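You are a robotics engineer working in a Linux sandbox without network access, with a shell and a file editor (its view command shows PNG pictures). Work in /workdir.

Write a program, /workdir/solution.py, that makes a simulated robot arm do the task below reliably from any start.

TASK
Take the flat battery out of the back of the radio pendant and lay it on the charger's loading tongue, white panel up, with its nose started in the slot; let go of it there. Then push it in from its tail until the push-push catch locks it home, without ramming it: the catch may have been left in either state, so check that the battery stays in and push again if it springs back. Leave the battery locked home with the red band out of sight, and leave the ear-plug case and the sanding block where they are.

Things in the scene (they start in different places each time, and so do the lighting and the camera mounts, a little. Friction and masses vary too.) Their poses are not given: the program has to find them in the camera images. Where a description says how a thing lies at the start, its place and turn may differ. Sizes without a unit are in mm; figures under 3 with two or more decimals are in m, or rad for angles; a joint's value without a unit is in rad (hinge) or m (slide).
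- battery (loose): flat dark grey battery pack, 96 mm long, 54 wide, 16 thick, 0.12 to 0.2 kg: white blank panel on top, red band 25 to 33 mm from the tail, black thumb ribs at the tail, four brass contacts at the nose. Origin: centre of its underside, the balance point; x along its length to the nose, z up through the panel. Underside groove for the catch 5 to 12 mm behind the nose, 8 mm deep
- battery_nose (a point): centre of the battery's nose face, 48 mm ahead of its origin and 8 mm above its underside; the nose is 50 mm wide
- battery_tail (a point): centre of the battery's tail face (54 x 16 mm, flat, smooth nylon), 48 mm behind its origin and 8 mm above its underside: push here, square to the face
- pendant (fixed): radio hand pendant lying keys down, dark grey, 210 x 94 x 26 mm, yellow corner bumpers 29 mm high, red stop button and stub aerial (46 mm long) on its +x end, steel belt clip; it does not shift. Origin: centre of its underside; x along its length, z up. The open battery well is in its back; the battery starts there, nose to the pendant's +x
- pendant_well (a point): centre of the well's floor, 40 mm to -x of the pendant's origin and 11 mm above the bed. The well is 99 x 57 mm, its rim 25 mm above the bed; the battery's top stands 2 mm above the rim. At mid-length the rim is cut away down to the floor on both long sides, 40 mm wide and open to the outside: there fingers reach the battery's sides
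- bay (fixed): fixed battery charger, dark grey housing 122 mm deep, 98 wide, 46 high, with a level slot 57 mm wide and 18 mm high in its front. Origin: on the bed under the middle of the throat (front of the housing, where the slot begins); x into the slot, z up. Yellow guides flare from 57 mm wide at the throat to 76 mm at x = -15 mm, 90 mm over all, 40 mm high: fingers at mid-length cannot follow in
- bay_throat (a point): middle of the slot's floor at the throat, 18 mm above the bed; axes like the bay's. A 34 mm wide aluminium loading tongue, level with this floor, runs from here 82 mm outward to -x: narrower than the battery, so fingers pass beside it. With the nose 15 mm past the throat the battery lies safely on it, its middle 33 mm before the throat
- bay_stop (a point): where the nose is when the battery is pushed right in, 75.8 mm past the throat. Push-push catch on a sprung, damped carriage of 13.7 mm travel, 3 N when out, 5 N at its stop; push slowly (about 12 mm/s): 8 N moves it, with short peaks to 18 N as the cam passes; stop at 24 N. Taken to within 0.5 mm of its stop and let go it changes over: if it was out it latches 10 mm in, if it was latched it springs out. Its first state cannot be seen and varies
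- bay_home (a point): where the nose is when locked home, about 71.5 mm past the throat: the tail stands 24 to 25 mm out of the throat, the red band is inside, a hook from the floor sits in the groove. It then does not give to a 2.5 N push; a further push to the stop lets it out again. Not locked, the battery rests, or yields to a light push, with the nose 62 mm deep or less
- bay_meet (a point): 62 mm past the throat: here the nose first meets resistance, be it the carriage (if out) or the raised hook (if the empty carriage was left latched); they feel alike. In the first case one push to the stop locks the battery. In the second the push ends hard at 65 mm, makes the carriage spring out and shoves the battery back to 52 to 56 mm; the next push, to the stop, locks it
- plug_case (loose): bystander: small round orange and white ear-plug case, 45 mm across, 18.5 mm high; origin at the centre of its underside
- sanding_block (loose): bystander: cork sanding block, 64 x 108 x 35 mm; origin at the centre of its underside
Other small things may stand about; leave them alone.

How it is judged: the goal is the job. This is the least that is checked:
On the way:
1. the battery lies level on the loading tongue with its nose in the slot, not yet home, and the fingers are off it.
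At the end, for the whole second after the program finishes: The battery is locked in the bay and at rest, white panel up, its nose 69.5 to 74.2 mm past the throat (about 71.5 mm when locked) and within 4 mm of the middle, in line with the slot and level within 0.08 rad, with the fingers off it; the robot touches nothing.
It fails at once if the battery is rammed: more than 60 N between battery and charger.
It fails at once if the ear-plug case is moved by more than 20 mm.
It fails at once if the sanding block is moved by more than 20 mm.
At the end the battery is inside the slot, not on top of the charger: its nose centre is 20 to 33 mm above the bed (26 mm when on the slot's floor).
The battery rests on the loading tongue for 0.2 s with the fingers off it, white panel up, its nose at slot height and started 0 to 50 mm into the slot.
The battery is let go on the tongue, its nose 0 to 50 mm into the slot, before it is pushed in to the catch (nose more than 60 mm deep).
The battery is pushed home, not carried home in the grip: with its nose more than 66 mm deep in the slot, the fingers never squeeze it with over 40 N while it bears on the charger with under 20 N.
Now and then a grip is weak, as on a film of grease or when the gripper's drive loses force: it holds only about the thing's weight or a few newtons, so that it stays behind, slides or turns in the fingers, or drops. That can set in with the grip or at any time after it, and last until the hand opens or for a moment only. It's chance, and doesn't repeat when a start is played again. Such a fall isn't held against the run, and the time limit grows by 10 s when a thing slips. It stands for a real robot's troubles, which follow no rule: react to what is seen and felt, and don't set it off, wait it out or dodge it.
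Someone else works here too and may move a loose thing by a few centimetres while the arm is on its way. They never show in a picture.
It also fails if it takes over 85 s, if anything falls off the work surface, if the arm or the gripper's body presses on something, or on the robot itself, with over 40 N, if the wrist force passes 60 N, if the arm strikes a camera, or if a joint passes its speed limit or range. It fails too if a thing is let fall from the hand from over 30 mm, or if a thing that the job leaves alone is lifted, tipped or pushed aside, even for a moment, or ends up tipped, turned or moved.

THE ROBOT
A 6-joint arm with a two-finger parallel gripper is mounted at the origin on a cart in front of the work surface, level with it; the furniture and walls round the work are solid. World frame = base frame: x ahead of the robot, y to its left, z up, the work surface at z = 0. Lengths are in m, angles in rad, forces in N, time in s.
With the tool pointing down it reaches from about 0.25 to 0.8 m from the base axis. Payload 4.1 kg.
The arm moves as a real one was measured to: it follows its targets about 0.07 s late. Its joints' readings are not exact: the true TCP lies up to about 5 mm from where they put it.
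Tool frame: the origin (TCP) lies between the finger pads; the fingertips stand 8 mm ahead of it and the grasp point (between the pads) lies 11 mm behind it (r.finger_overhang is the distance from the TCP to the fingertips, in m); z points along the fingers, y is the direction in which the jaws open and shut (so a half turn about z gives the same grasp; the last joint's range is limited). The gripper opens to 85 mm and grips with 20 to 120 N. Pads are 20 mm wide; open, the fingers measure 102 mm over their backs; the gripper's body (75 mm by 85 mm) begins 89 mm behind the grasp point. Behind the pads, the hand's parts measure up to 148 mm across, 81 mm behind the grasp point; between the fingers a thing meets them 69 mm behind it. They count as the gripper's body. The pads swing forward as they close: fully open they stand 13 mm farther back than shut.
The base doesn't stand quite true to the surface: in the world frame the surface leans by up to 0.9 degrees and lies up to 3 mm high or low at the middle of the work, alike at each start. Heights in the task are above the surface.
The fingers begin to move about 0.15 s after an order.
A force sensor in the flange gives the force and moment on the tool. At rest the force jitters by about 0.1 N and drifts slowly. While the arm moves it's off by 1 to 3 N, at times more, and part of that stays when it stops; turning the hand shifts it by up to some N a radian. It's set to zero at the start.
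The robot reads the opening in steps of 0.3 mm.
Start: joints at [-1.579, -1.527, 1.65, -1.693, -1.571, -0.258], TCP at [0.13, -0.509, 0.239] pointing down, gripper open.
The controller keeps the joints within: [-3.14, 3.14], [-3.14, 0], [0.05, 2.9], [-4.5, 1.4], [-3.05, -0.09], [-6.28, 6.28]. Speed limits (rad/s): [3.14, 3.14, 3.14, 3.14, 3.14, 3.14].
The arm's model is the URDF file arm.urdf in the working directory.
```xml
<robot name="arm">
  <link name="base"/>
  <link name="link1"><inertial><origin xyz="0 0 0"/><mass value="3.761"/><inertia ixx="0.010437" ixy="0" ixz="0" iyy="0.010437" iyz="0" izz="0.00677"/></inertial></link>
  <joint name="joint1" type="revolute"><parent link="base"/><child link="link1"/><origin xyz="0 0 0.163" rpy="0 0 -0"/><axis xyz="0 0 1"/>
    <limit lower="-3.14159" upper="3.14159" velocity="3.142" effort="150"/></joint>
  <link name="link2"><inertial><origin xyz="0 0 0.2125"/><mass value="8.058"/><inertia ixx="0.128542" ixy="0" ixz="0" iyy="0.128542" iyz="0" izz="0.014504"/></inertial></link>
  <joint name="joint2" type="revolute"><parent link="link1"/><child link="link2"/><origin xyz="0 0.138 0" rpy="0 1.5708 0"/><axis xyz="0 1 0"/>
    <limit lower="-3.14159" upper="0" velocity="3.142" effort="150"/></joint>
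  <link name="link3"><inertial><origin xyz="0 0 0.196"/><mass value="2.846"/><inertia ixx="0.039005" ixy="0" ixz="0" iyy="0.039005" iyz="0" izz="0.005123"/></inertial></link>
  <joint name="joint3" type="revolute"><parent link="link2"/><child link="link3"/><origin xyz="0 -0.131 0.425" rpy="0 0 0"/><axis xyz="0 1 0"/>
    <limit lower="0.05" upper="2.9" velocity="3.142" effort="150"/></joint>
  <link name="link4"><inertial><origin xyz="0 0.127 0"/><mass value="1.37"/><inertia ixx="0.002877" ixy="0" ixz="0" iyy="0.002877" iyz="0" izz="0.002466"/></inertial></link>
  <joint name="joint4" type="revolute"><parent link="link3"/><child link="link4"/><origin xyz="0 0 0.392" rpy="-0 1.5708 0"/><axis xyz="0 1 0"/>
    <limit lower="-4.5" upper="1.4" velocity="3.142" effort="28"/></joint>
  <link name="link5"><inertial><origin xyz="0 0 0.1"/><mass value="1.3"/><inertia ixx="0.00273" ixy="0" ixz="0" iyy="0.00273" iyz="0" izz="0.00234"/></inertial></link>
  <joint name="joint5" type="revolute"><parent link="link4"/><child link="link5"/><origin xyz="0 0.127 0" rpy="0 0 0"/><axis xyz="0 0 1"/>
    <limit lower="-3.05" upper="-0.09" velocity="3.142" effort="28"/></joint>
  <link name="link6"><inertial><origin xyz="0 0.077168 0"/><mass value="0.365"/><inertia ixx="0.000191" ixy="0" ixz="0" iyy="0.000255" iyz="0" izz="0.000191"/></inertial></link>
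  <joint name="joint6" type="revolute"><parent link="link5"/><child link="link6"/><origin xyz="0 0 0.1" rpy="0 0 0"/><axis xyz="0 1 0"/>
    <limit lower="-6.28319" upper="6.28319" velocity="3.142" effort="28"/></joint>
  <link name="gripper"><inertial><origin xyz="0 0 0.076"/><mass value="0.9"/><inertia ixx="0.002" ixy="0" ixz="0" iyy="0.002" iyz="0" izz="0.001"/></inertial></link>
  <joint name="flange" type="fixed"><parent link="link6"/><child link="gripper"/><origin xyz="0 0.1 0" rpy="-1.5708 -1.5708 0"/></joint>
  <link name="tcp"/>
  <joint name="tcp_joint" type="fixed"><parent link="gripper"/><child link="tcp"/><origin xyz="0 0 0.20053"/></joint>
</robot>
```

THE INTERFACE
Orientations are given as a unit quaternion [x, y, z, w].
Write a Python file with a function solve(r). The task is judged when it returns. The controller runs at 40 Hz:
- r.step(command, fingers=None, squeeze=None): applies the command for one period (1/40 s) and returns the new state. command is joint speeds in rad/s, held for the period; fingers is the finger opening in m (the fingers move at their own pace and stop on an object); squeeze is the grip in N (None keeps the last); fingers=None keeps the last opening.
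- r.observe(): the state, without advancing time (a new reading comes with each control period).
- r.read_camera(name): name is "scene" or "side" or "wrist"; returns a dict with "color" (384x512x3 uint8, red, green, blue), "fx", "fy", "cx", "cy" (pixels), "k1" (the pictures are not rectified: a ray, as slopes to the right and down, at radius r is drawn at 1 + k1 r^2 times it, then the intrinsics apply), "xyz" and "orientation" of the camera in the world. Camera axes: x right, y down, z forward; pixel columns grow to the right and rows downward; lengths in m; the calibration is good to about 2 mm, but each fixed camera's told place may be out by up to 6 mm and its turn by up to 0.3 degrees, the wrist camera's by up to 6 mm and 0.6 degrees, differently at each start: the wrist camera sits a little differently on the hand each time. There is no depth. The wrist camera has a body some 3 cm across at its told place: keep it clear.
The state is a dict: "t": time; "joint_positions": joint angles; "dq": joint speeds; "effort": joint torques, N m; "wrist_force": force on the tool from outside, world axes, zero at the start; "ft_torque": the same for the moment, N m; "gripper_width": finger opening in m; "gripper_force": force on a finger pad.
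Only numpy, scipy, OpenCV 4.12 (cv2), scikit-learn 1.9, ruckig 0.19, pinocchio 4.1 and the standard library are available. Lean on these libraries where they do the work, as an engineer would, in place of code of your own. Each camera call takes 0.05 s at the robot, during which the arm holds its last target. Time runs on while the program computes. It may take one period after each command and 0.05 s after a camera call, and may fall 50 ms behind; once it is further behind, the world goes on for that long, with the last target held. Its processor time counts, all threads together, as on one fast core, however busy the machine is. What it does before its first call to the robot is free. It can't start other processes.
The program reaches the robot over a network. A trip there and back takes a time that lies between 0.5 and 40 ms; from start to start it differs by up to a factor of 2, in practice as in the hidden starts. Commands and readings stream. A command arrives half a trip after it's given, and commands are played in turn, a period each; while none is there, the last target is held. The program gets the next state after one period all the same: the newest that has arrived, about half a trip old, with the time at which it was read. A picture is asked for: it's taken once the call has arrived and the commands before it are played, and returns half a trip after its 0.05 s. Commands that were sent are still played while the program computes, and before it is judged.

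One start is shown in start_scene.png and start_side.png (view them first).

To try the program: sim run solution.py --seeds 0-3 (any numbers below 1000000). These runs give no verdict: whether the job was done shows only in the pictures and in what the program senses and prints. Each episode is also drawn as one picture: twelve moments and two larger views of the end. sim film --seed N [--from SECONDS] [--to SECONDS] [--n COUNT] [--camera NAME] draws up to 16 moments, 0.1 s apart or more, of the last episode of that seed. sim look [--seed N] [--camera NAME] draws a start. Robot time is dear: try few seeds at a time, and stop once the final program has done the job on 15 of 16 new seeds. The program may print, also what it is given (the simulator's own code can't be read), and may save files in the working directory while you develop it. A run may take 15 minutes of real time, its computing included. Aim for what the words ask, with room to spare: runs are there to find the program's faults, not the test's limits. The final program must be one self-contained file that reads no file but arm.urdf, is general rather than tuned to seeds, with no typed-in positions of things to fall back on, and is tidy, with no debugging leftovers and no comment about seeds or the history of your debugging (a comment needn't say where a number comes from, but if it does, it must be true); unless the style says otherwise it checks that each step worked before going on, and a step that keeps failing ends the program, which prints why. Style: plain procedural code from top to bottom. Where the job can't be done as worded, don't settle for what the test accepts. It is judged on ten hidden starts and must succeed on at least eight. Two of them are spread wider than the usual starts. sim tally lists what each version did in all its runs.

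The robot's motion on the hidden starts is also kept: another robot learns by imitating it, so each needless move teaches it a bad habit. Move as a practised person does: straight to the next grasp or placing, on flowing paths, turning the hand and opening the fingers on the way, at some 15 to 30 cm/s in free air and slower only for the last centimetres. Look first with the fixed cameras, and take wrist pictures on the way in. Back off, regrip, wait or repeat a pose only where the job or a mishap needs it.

View /workdir/start_scene.png

View /workdir/start_side.png

```bash
cd /workdir; ls -la; sim --help; sim run --help; sim look --help; sim film --help; nproc; python3 --version
```

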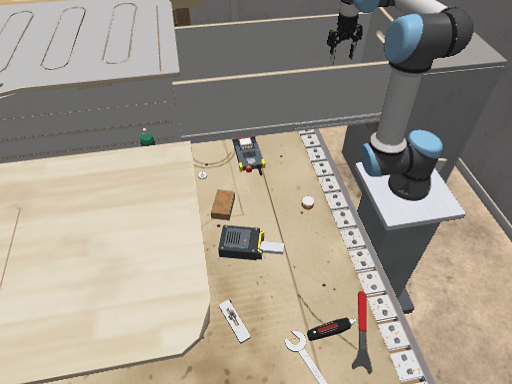

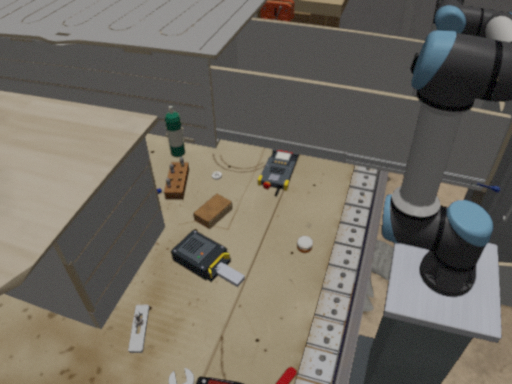

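```text
total 592
drwxr-xr-x  3 agent agent   4096 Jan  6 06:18 .
drwxr-xr-x 23 root  root    4096 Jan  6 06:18 ..
-rw-r--r--  1 agent agent   2854 Jan  1  1970 arm.urdf
drwxr-xr-x  2 agent agent   4096 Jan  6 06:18 pics
-rw-r--r--  1 agent agent 289891 Jan  1  1970 start_scene.png
-rw-r--r--  1 agent agent 296579 Jan  1  1970 start_side.png
usage: sim [-h] {run,look,film,tally} ...

positional arguments:
  {run,look,film,tally}

options:
  -h, --help            show this help message and exit
usage: sim run [-h] [--seeds SEEDS] [--film] program

positional arguments:
  program

options:
  -h, --help     show this help message and exit
  --seeds SEEDS
  --film
usage: sim look [-h] [--seed SEED] [--camera CAMERA]

options:
  -h, --help       show this help message and exit
  --seed SEED
  --camera CAMERA
usage: sim film [-h] [--seed SEED] [--from START] [--to STOP] [--n N]
                [--camera CAMERA]

options:
  -h, --help       show this help message and exit
  --seed SEED
  --from START
  --to STOP
  --n N
  --camera CAMERA
4
Python 3.13.15
```

```bash
cd /workdir; for s in 0 1 2 3; do sim look --seed $s; done; sim look --seed 0 --camera wrist; ls pics; sim tally
```

```text
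picture: /workdir/pics/look_1.png
picture: /workdir/pics/look_2.png
picture: /workdir/pics/look_3.png
picture: /workdir/pics/look_4.png
picture: /workdir/pics/look_5.png
look_1.png
look_2.png
look_3.png
look_4.png
look_5.png
no runs yet
```

```bash
cd /workdir; python3 -c "
import cv2,numpy as np
ims=[cv2.imread(f'pics/look_{i}.png') for i in range(1,6)]
print([i.shape for i in ims])
cv2.imwrite('/tmp/a.png',np.vstack([np.hstack(ims[:2]),np.hstack(ims[2:4])]))
"
```

View /tmp/a.png

View /workdir/pics/look_5.png

```text
[(384, 512, 3), (384, 512, 3), (384, 512, 3), (384, 512, 3), (384, 512, 3)]
```

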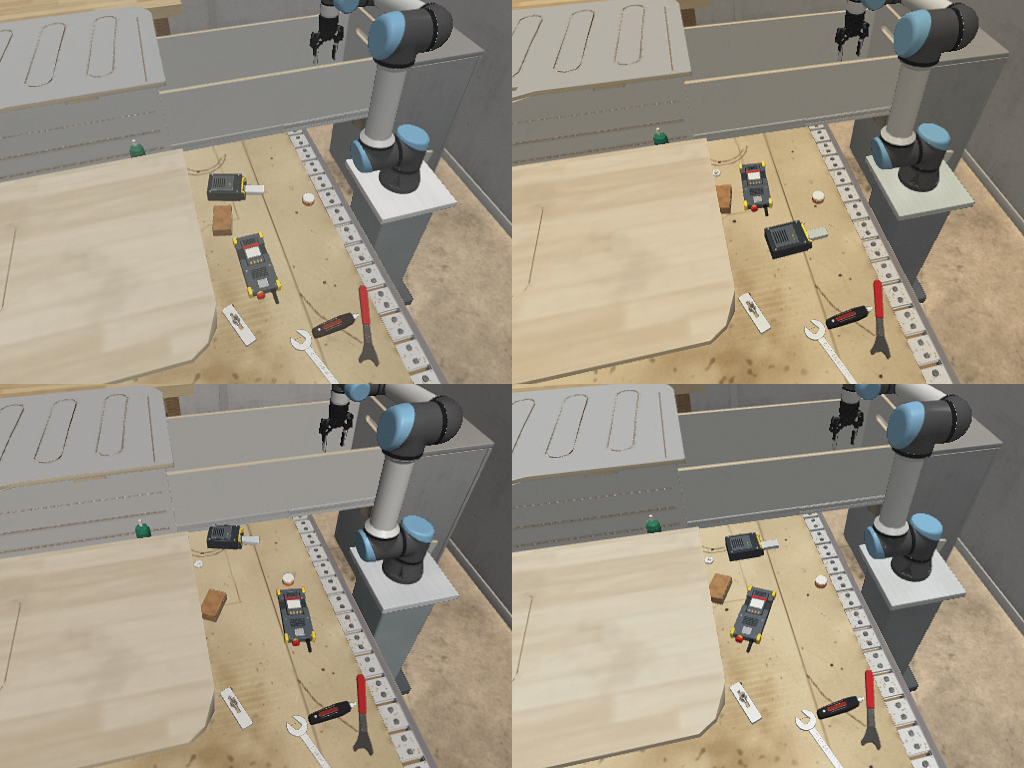

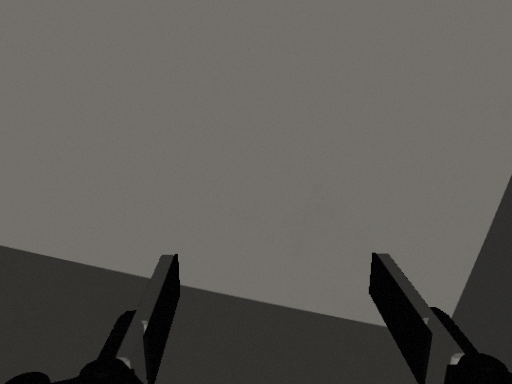

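```bash
cd /workdir; mkdir -p dev data; cat > dev/cap.py <<'E'
import pickle,time,os,numpy as np
def solve(r):
    d={n:r.read_camera(n) for n in ("scene","side","wrist")}
    d['s']=r.observe()
    print([a for a in dir(r) if not a.startswith('_')], r.finger_overhang)
    for n in ("scene","side","wrist"): print(n,{k:v for k,v in d[n].items() if k!='color'})
    print(d['s'])
    k=len([f for f in os.listdir('data') if f.startswith('cap')])
    pickle.dump(d,open(f'data/cap{k}.pkl','wb'))
E
time sim run dev/cap.py --seeds 0-1; ls data pics
```

```text
seed 0: ran (1.45 s)
  peaks (forces smoothed over 0.04 s; joint_speed as a share of its limit): {'wrist_N': 0.03, 'joint_speed': 0.0}
  printed:
    ['MotionError', 'finger_overhang', 'observe', 'read_camera', 'step'] 0.008
    scene {'fx': 405.6139891693865, 'fy': 405.6139891693865, 'cx': 257.5025967580636, 'cy': 187.84521914020885, 'k1': -0.014864517447899094, 'xyz': array([0.77969055, 0.91024229, 1.10817918]), 'orientation': array([ 0.12670342,  0.92057735, -0.36693799, -0.04289626])}
    side {'fx': 449.9152055853803, 'fy': 449.9152055853803, 'cx': 255.2344085503575, 'cy': 200.7903034393911, 'k1': -0.13785370490170162, 'xyz': array([0.24798644, 0.84389251, 0.97619012]), 'orientation': array([-0.14075261,  0.91038083, -0.38396482,  0.06297988])}
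    wrist {'fx': 430.18361730753037, 'fy': 430.18361730753037, 'cx': 249.2311598076652, 'cy': 193.44845177134582, 'k1': -0.06474502840648963, 'xyz': array([ 0.16091432, -0.58751881,  0.4192617 ]), 'orientation': array([-0.12328867,  0.98232961,  0.13963642, -0.01816877])}
    {'t': 0.15, 'joint_positions': array([-1.579104, -1.527096,  1.649604, -1.6932  , -1.570812, -0.258108]), 'dq': array([-0.00021781, -0.00021573, -0.0003309 ,  0.00021704,  0.00022277,
           -0.00060181]), 'effort': array([ 8.15954261e-02, -2.50715872e+01, -2.29145897e+01, -2.45841773e+00,
            3.21059738e-03,  3.57643393e-03]), 'wrist_force': array([-0.0154824 ,  0.07868599, -0.06042275]), 'ft_torque': array([ 0.00225819,  0.0098154 , -0.00113058]), 'gripper_force': 0.0, 'gripper_width': 0.08553999999999999}
seed 1: ran (1.45 s)
  peaks (forces smoothed over 0.04 s; joint_speed as a share of its limit): {'wrist_N': 0.03, 'joint_speed': 0.0}
  printed:
    ['MotionError', 'finger_overhang', 'observe', 'read_camera', 'step'] 0.008
    scene {'fx': 405.6139891693865, 'fy': 405.6139891693865, 'cx': 257.5025967580636, 'cy': 187.84521914020885, 'k1': -0.014864517447899094, 'xyz': array([0.79586487, 0.92864411, 1.11070813]), 'orientation': array([ 0.10472438,  0.92581478, -0.36099615, -0.03976892])}
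    side {'fx': 449.9152055853803, 'fy': 449.9152055853803, 'cx': 255.2344085503575, 'cy': 200.7903034393911, 'k1': -0.13785370490170162, 'xyz': array([0.26559745, 0.84903552, 0.99933778]), 'orientation': array([-0.13297863,  0.91422256, -0.37861456,  0.05625671])}
    wrist {'fx': 430.18361730753037, 'fy': 430.18361730753037, 'cx': 249.2311598076652, 'cy': 193.44845177134582, 'k1': -0.06474502840648963, 'xyz': array([ 0.16091681, -0.58751866,  0.41926862]), 'orientation': array([-0.12328867,  0.98232961,  0.13963642, -0.01816877])}
    {'t': 0.15, 'joint_positions': array([-1.579092, -1.527096,  1.649604, -1.6932  , -1.5708  , -0.258096]), 'dq': array([-3.10960558e-04,  3.22423965e-04, -5.16189635e-05,  6.49539870e-07,
           -4.85326514e-04, -9.90195523e-05]), 'effort': array([ 1.53020403e-01, -2.50592559e+01, -2.29418219e+01, -2.47497297e+00,
            1.91121744e-02, -1.84494225e-02]), 'wrist_force': array([ 0.08314493, -0.02154332,  0.01167405]), 'ft_torque': array([-0.00147266, -0.00018072,  0.00296415]), 'gripper_force': 0.0, 'gripper_width': 0.08553999999999999}
2 run
data:
cap0.pkl
cap1.pkl

pics:
look_1.png
look_2.png
look_3.png
look_4.png
look_5.png

real	0m8.930s
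user	0m0.047s
sys	0m0.021s
```

```bash
cd /workdir; cat > dev/geo.py <<'E'
import numpy as np,cv2,pickle
from scipy.spatial.transform import Rotation as Rot
def proj(c,P):
    R=Rot.from_quat(c['orientation']).as_matrix()
    p=(np.asarray(P)-c['xyz'])@R
    s=p[...,:2]/p[...,2:]
    s=s*(1+c['k1']*(s**2).sum(-1,keepdims=True))
    return s*[c['fx'],c['fy']]+[c['cx'],c['cy']]
def ray(c,uv):
    d=(np.asarray(uv,float)-[c['cx'],c['cy']])/[c['fx'],c['fy']];s=d.copy()
    for i in range(10): s=d/(1+c['k1']*(s**2).sum(-1,keepdims=True))
    return np.concatenate([s,np.ones_like(s[...,:1])],-1)@Rot.from_quat(c['orientation']).as_matrix().T
def onplane(c,uv,z):
    d=ray(c,uv);return c['xyz']+d*((z-c['xyz'][2])/d[...,2:])
def ortho(c,x0,x1,y0,y1,z,res):
    X,Y=np.meshgrid(np.arange(x0,x1,res),np.arange(y1,y0,-res))
    uv=proj(c,np.stack([X,Y,X*0+z],-1)).astype('f4')
    return cv2.remap(c['color'],uv[...,0],uv[...,1],cv2.INTER_CUBIC)
def save(p,im): cv2.imwrite(p,im[...,::-1])
E
cd dev; python3 -c "
from geo import *
rows=[]
for k in (0,1):
    d=pickle.load(open(f'../data/cap{k}.pkl','rb'))
    rows.append(np.hstack([ortho(d[n],0.1,0.9,-0.5,0.45,0.028,0.001) for n in ('scene','side')]))
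    save(f'/tmp/o{k}.png',rows[-1])
import pinocchio as pin
m=pin.buildModelFromUrdf('../arm.urdf');D=m.createData()
pin.framesForwardKinematics(m,D,d['s']['joint_positions']);T=D.oMf[m.getFrameId('tcp')];print(T)
c=d['wrist'];print(T.rotation.T@(c['xyz']-T.translation));print(T.rotation.T@Rot.from_quat(c['orientation']).as_matrix())
print(onplane(d['scene'],[[190,141],[209,305]],0.2))
"
```

View /tmp/o0.png

View /tmp/o1.png

```text
  R =
    0.247214    -0.968961 -1.83041e-05
   -0.968961    -0.247214  0.000110891
-0.000111975 -9.67796e-06           -1
  p =  0.129773 -0.508692  0.239148

[ 0.08405804 -0.01068943 -0.18012252]
[[ 8.28473477e-05 -9.60375139e-01 -2.78710576e-01]
 [ 9.99999185e-01 -2.75497738e-04  1.24655642e-03]
 [-1.27394593e-03 -2.78710453e-01  9.60374334e-01]]
[[ 0.73083079 -0.2008149   0.2       ]
 [ 0.78153396  0.42431268  0.2       ]]
```

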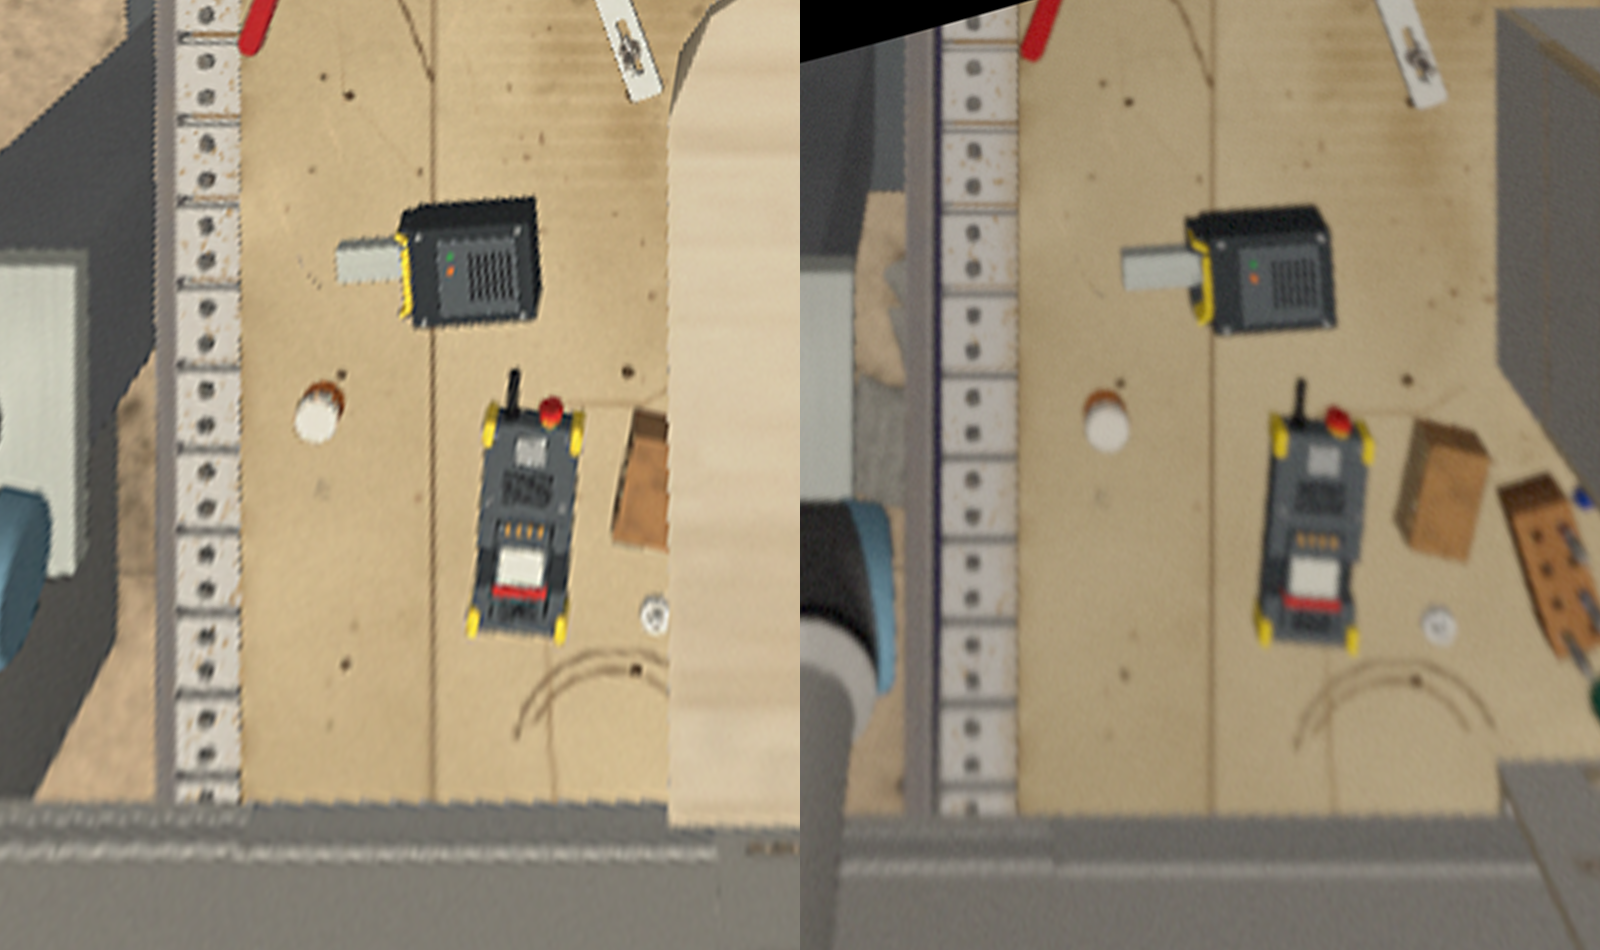

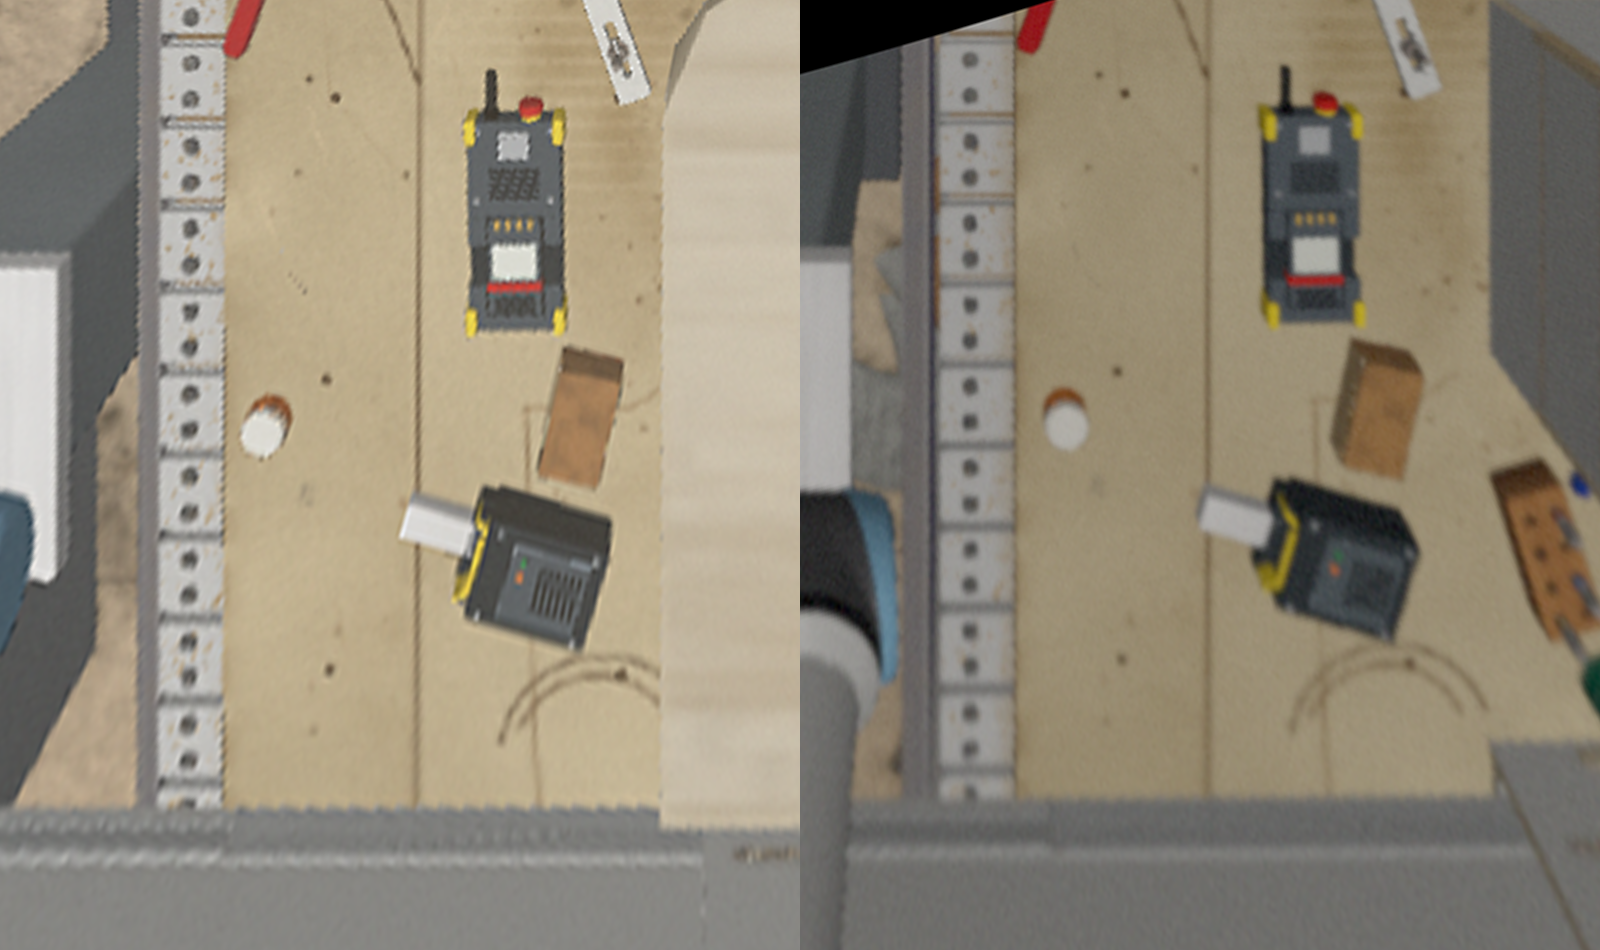

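```bash
cd /workdir/dev; python3 -c "
from geo import *
d=pickle.load(open(f'../data/cap1.pkl','rb'))
print(d['scene']['xyz'])
for n in ('scene','side'): save(f'/tmp/{n}.png',cv2.resize(d[n]['color'],None,fx=3,fy=3,interpolation=cv2.INTER_CUBIC))
"
```

View /tmp/scene.png

View /tmp/side.png

```text
[0.77969055 0.91024229 1.10817918]
```

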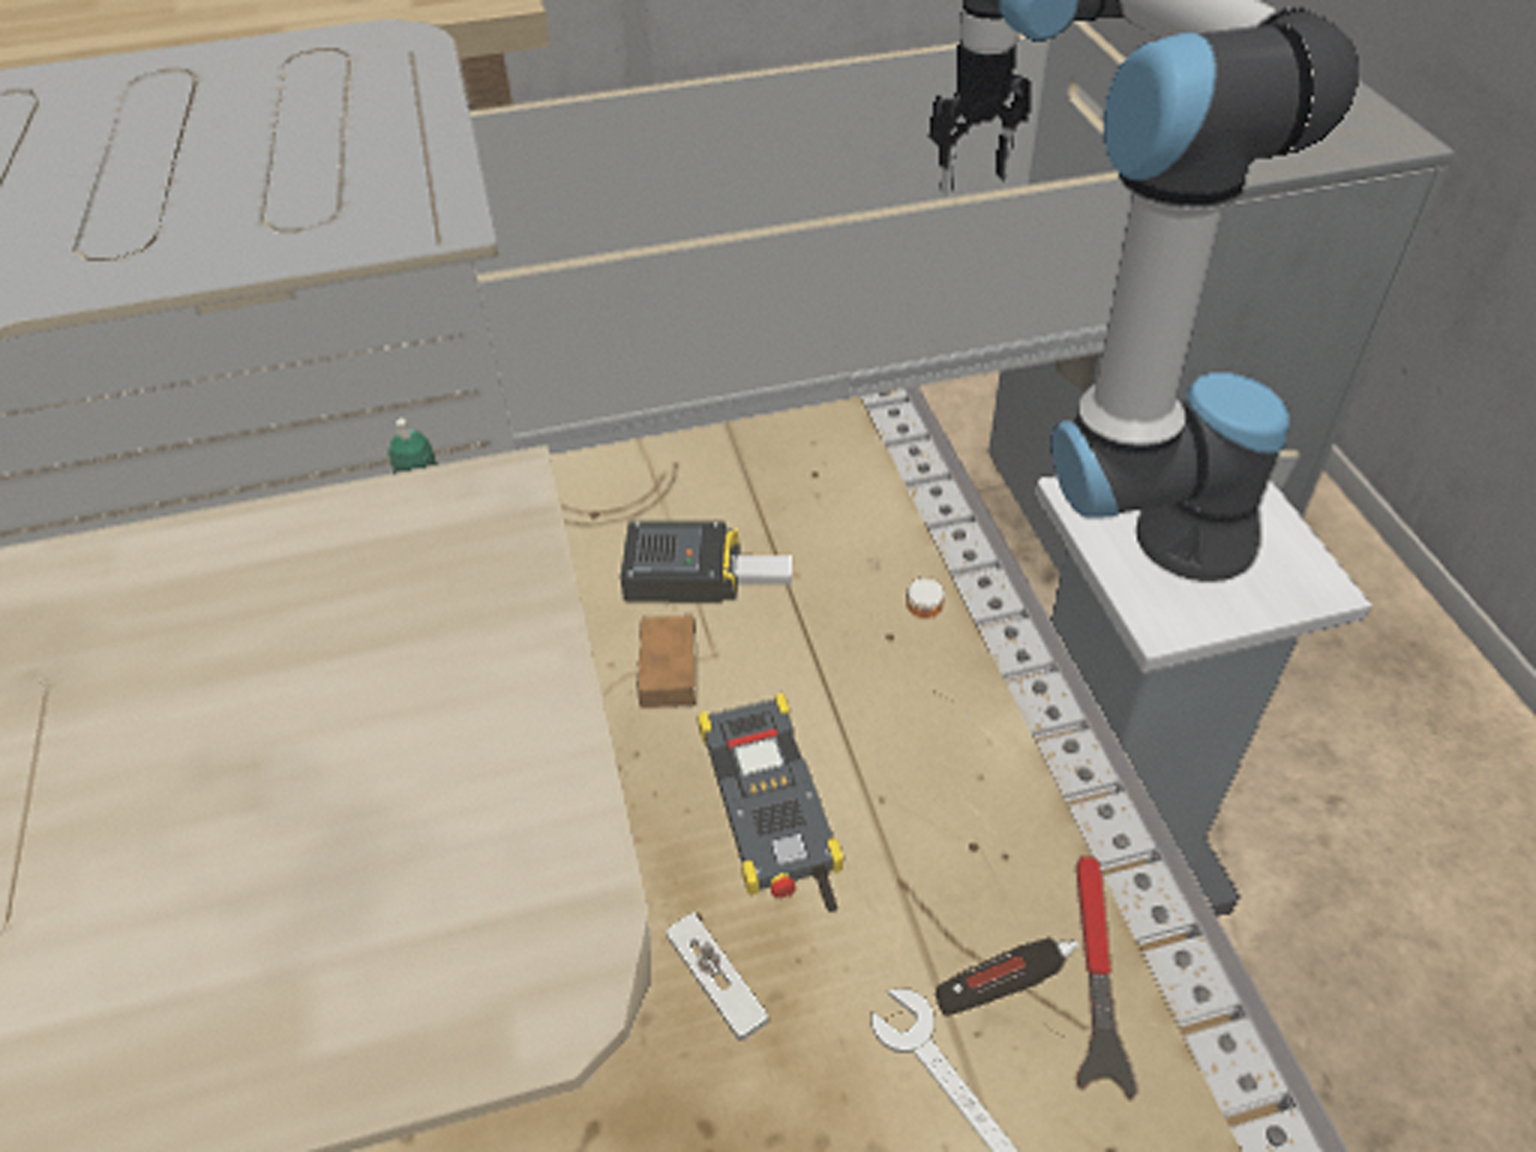

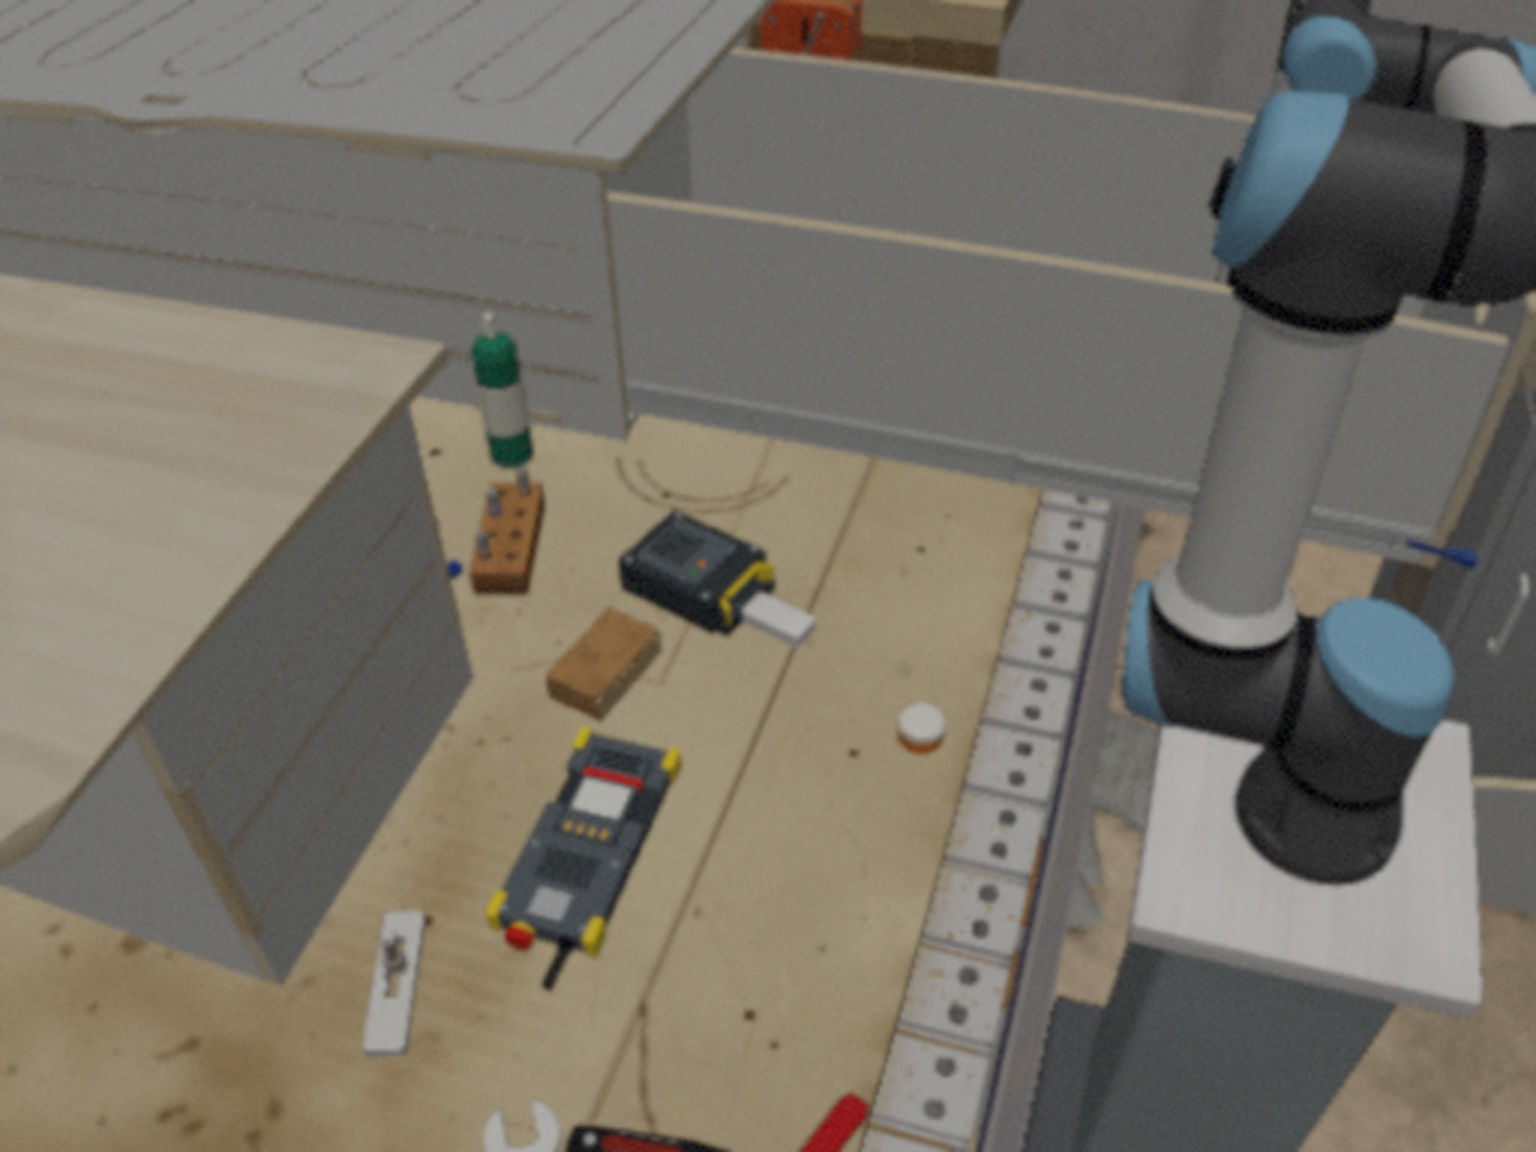

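```bash
cd /workdir/dev; python3 -c "
from geo import *
d=pickle.load(open(f'../data/cap1.pkl','rb'))
def tri(a,b):
    A=np.zeros((3,3));B=np.zeros(3)
    for c,u in ((d['scene'],a),(d['side'],b)):
        v=ray(c,(np.array(u)-1)/3);v/=np.linalg.norm(v);M=np.eye(3)-np.outer(v,v);A+=M;B+=M@c['xyz']
    return np.linalg.solve(A,B).round(3)
print('wall top',tri((479,277),(610,197)))
print('grey top corner',tri((495,248),(622,160)))
print('ply corner',tri((548,448),(445,346)))
print('ply corner2',tri((648,915),(65,800)))
print('bottle',tri((402,421),(488,317)))
print('wall2',tri((472,115),(735,52)))
print(onplane(d['side'],np.array([[640,416],[1040,490],[470,680],[280,982]])/3,0))
"
```

```text
wall top [ 0.8   -0.336  0.319]
grey top corner [ 0.775 -0.317  0.369]
ply corner [0.766 0.067 0.392]
ply corner2 [0.769 0.535 0.389]
bottle [ 0.92  -0.255  0.199]
wall2 [ 0.769 -0.654  0.359]
[[ 8.04745830e-01 -3.74071274e-01  0.00000000e+00]
 [ 3.17272626e-01 -3.78488014e-01  0.00000000e+00]
 [ 8.05254692e-01  8.17725515e-02  0.00000000e+00]
 [ 8.05954799e-01  4.38166040e-01  1.11022302e-16]]
```

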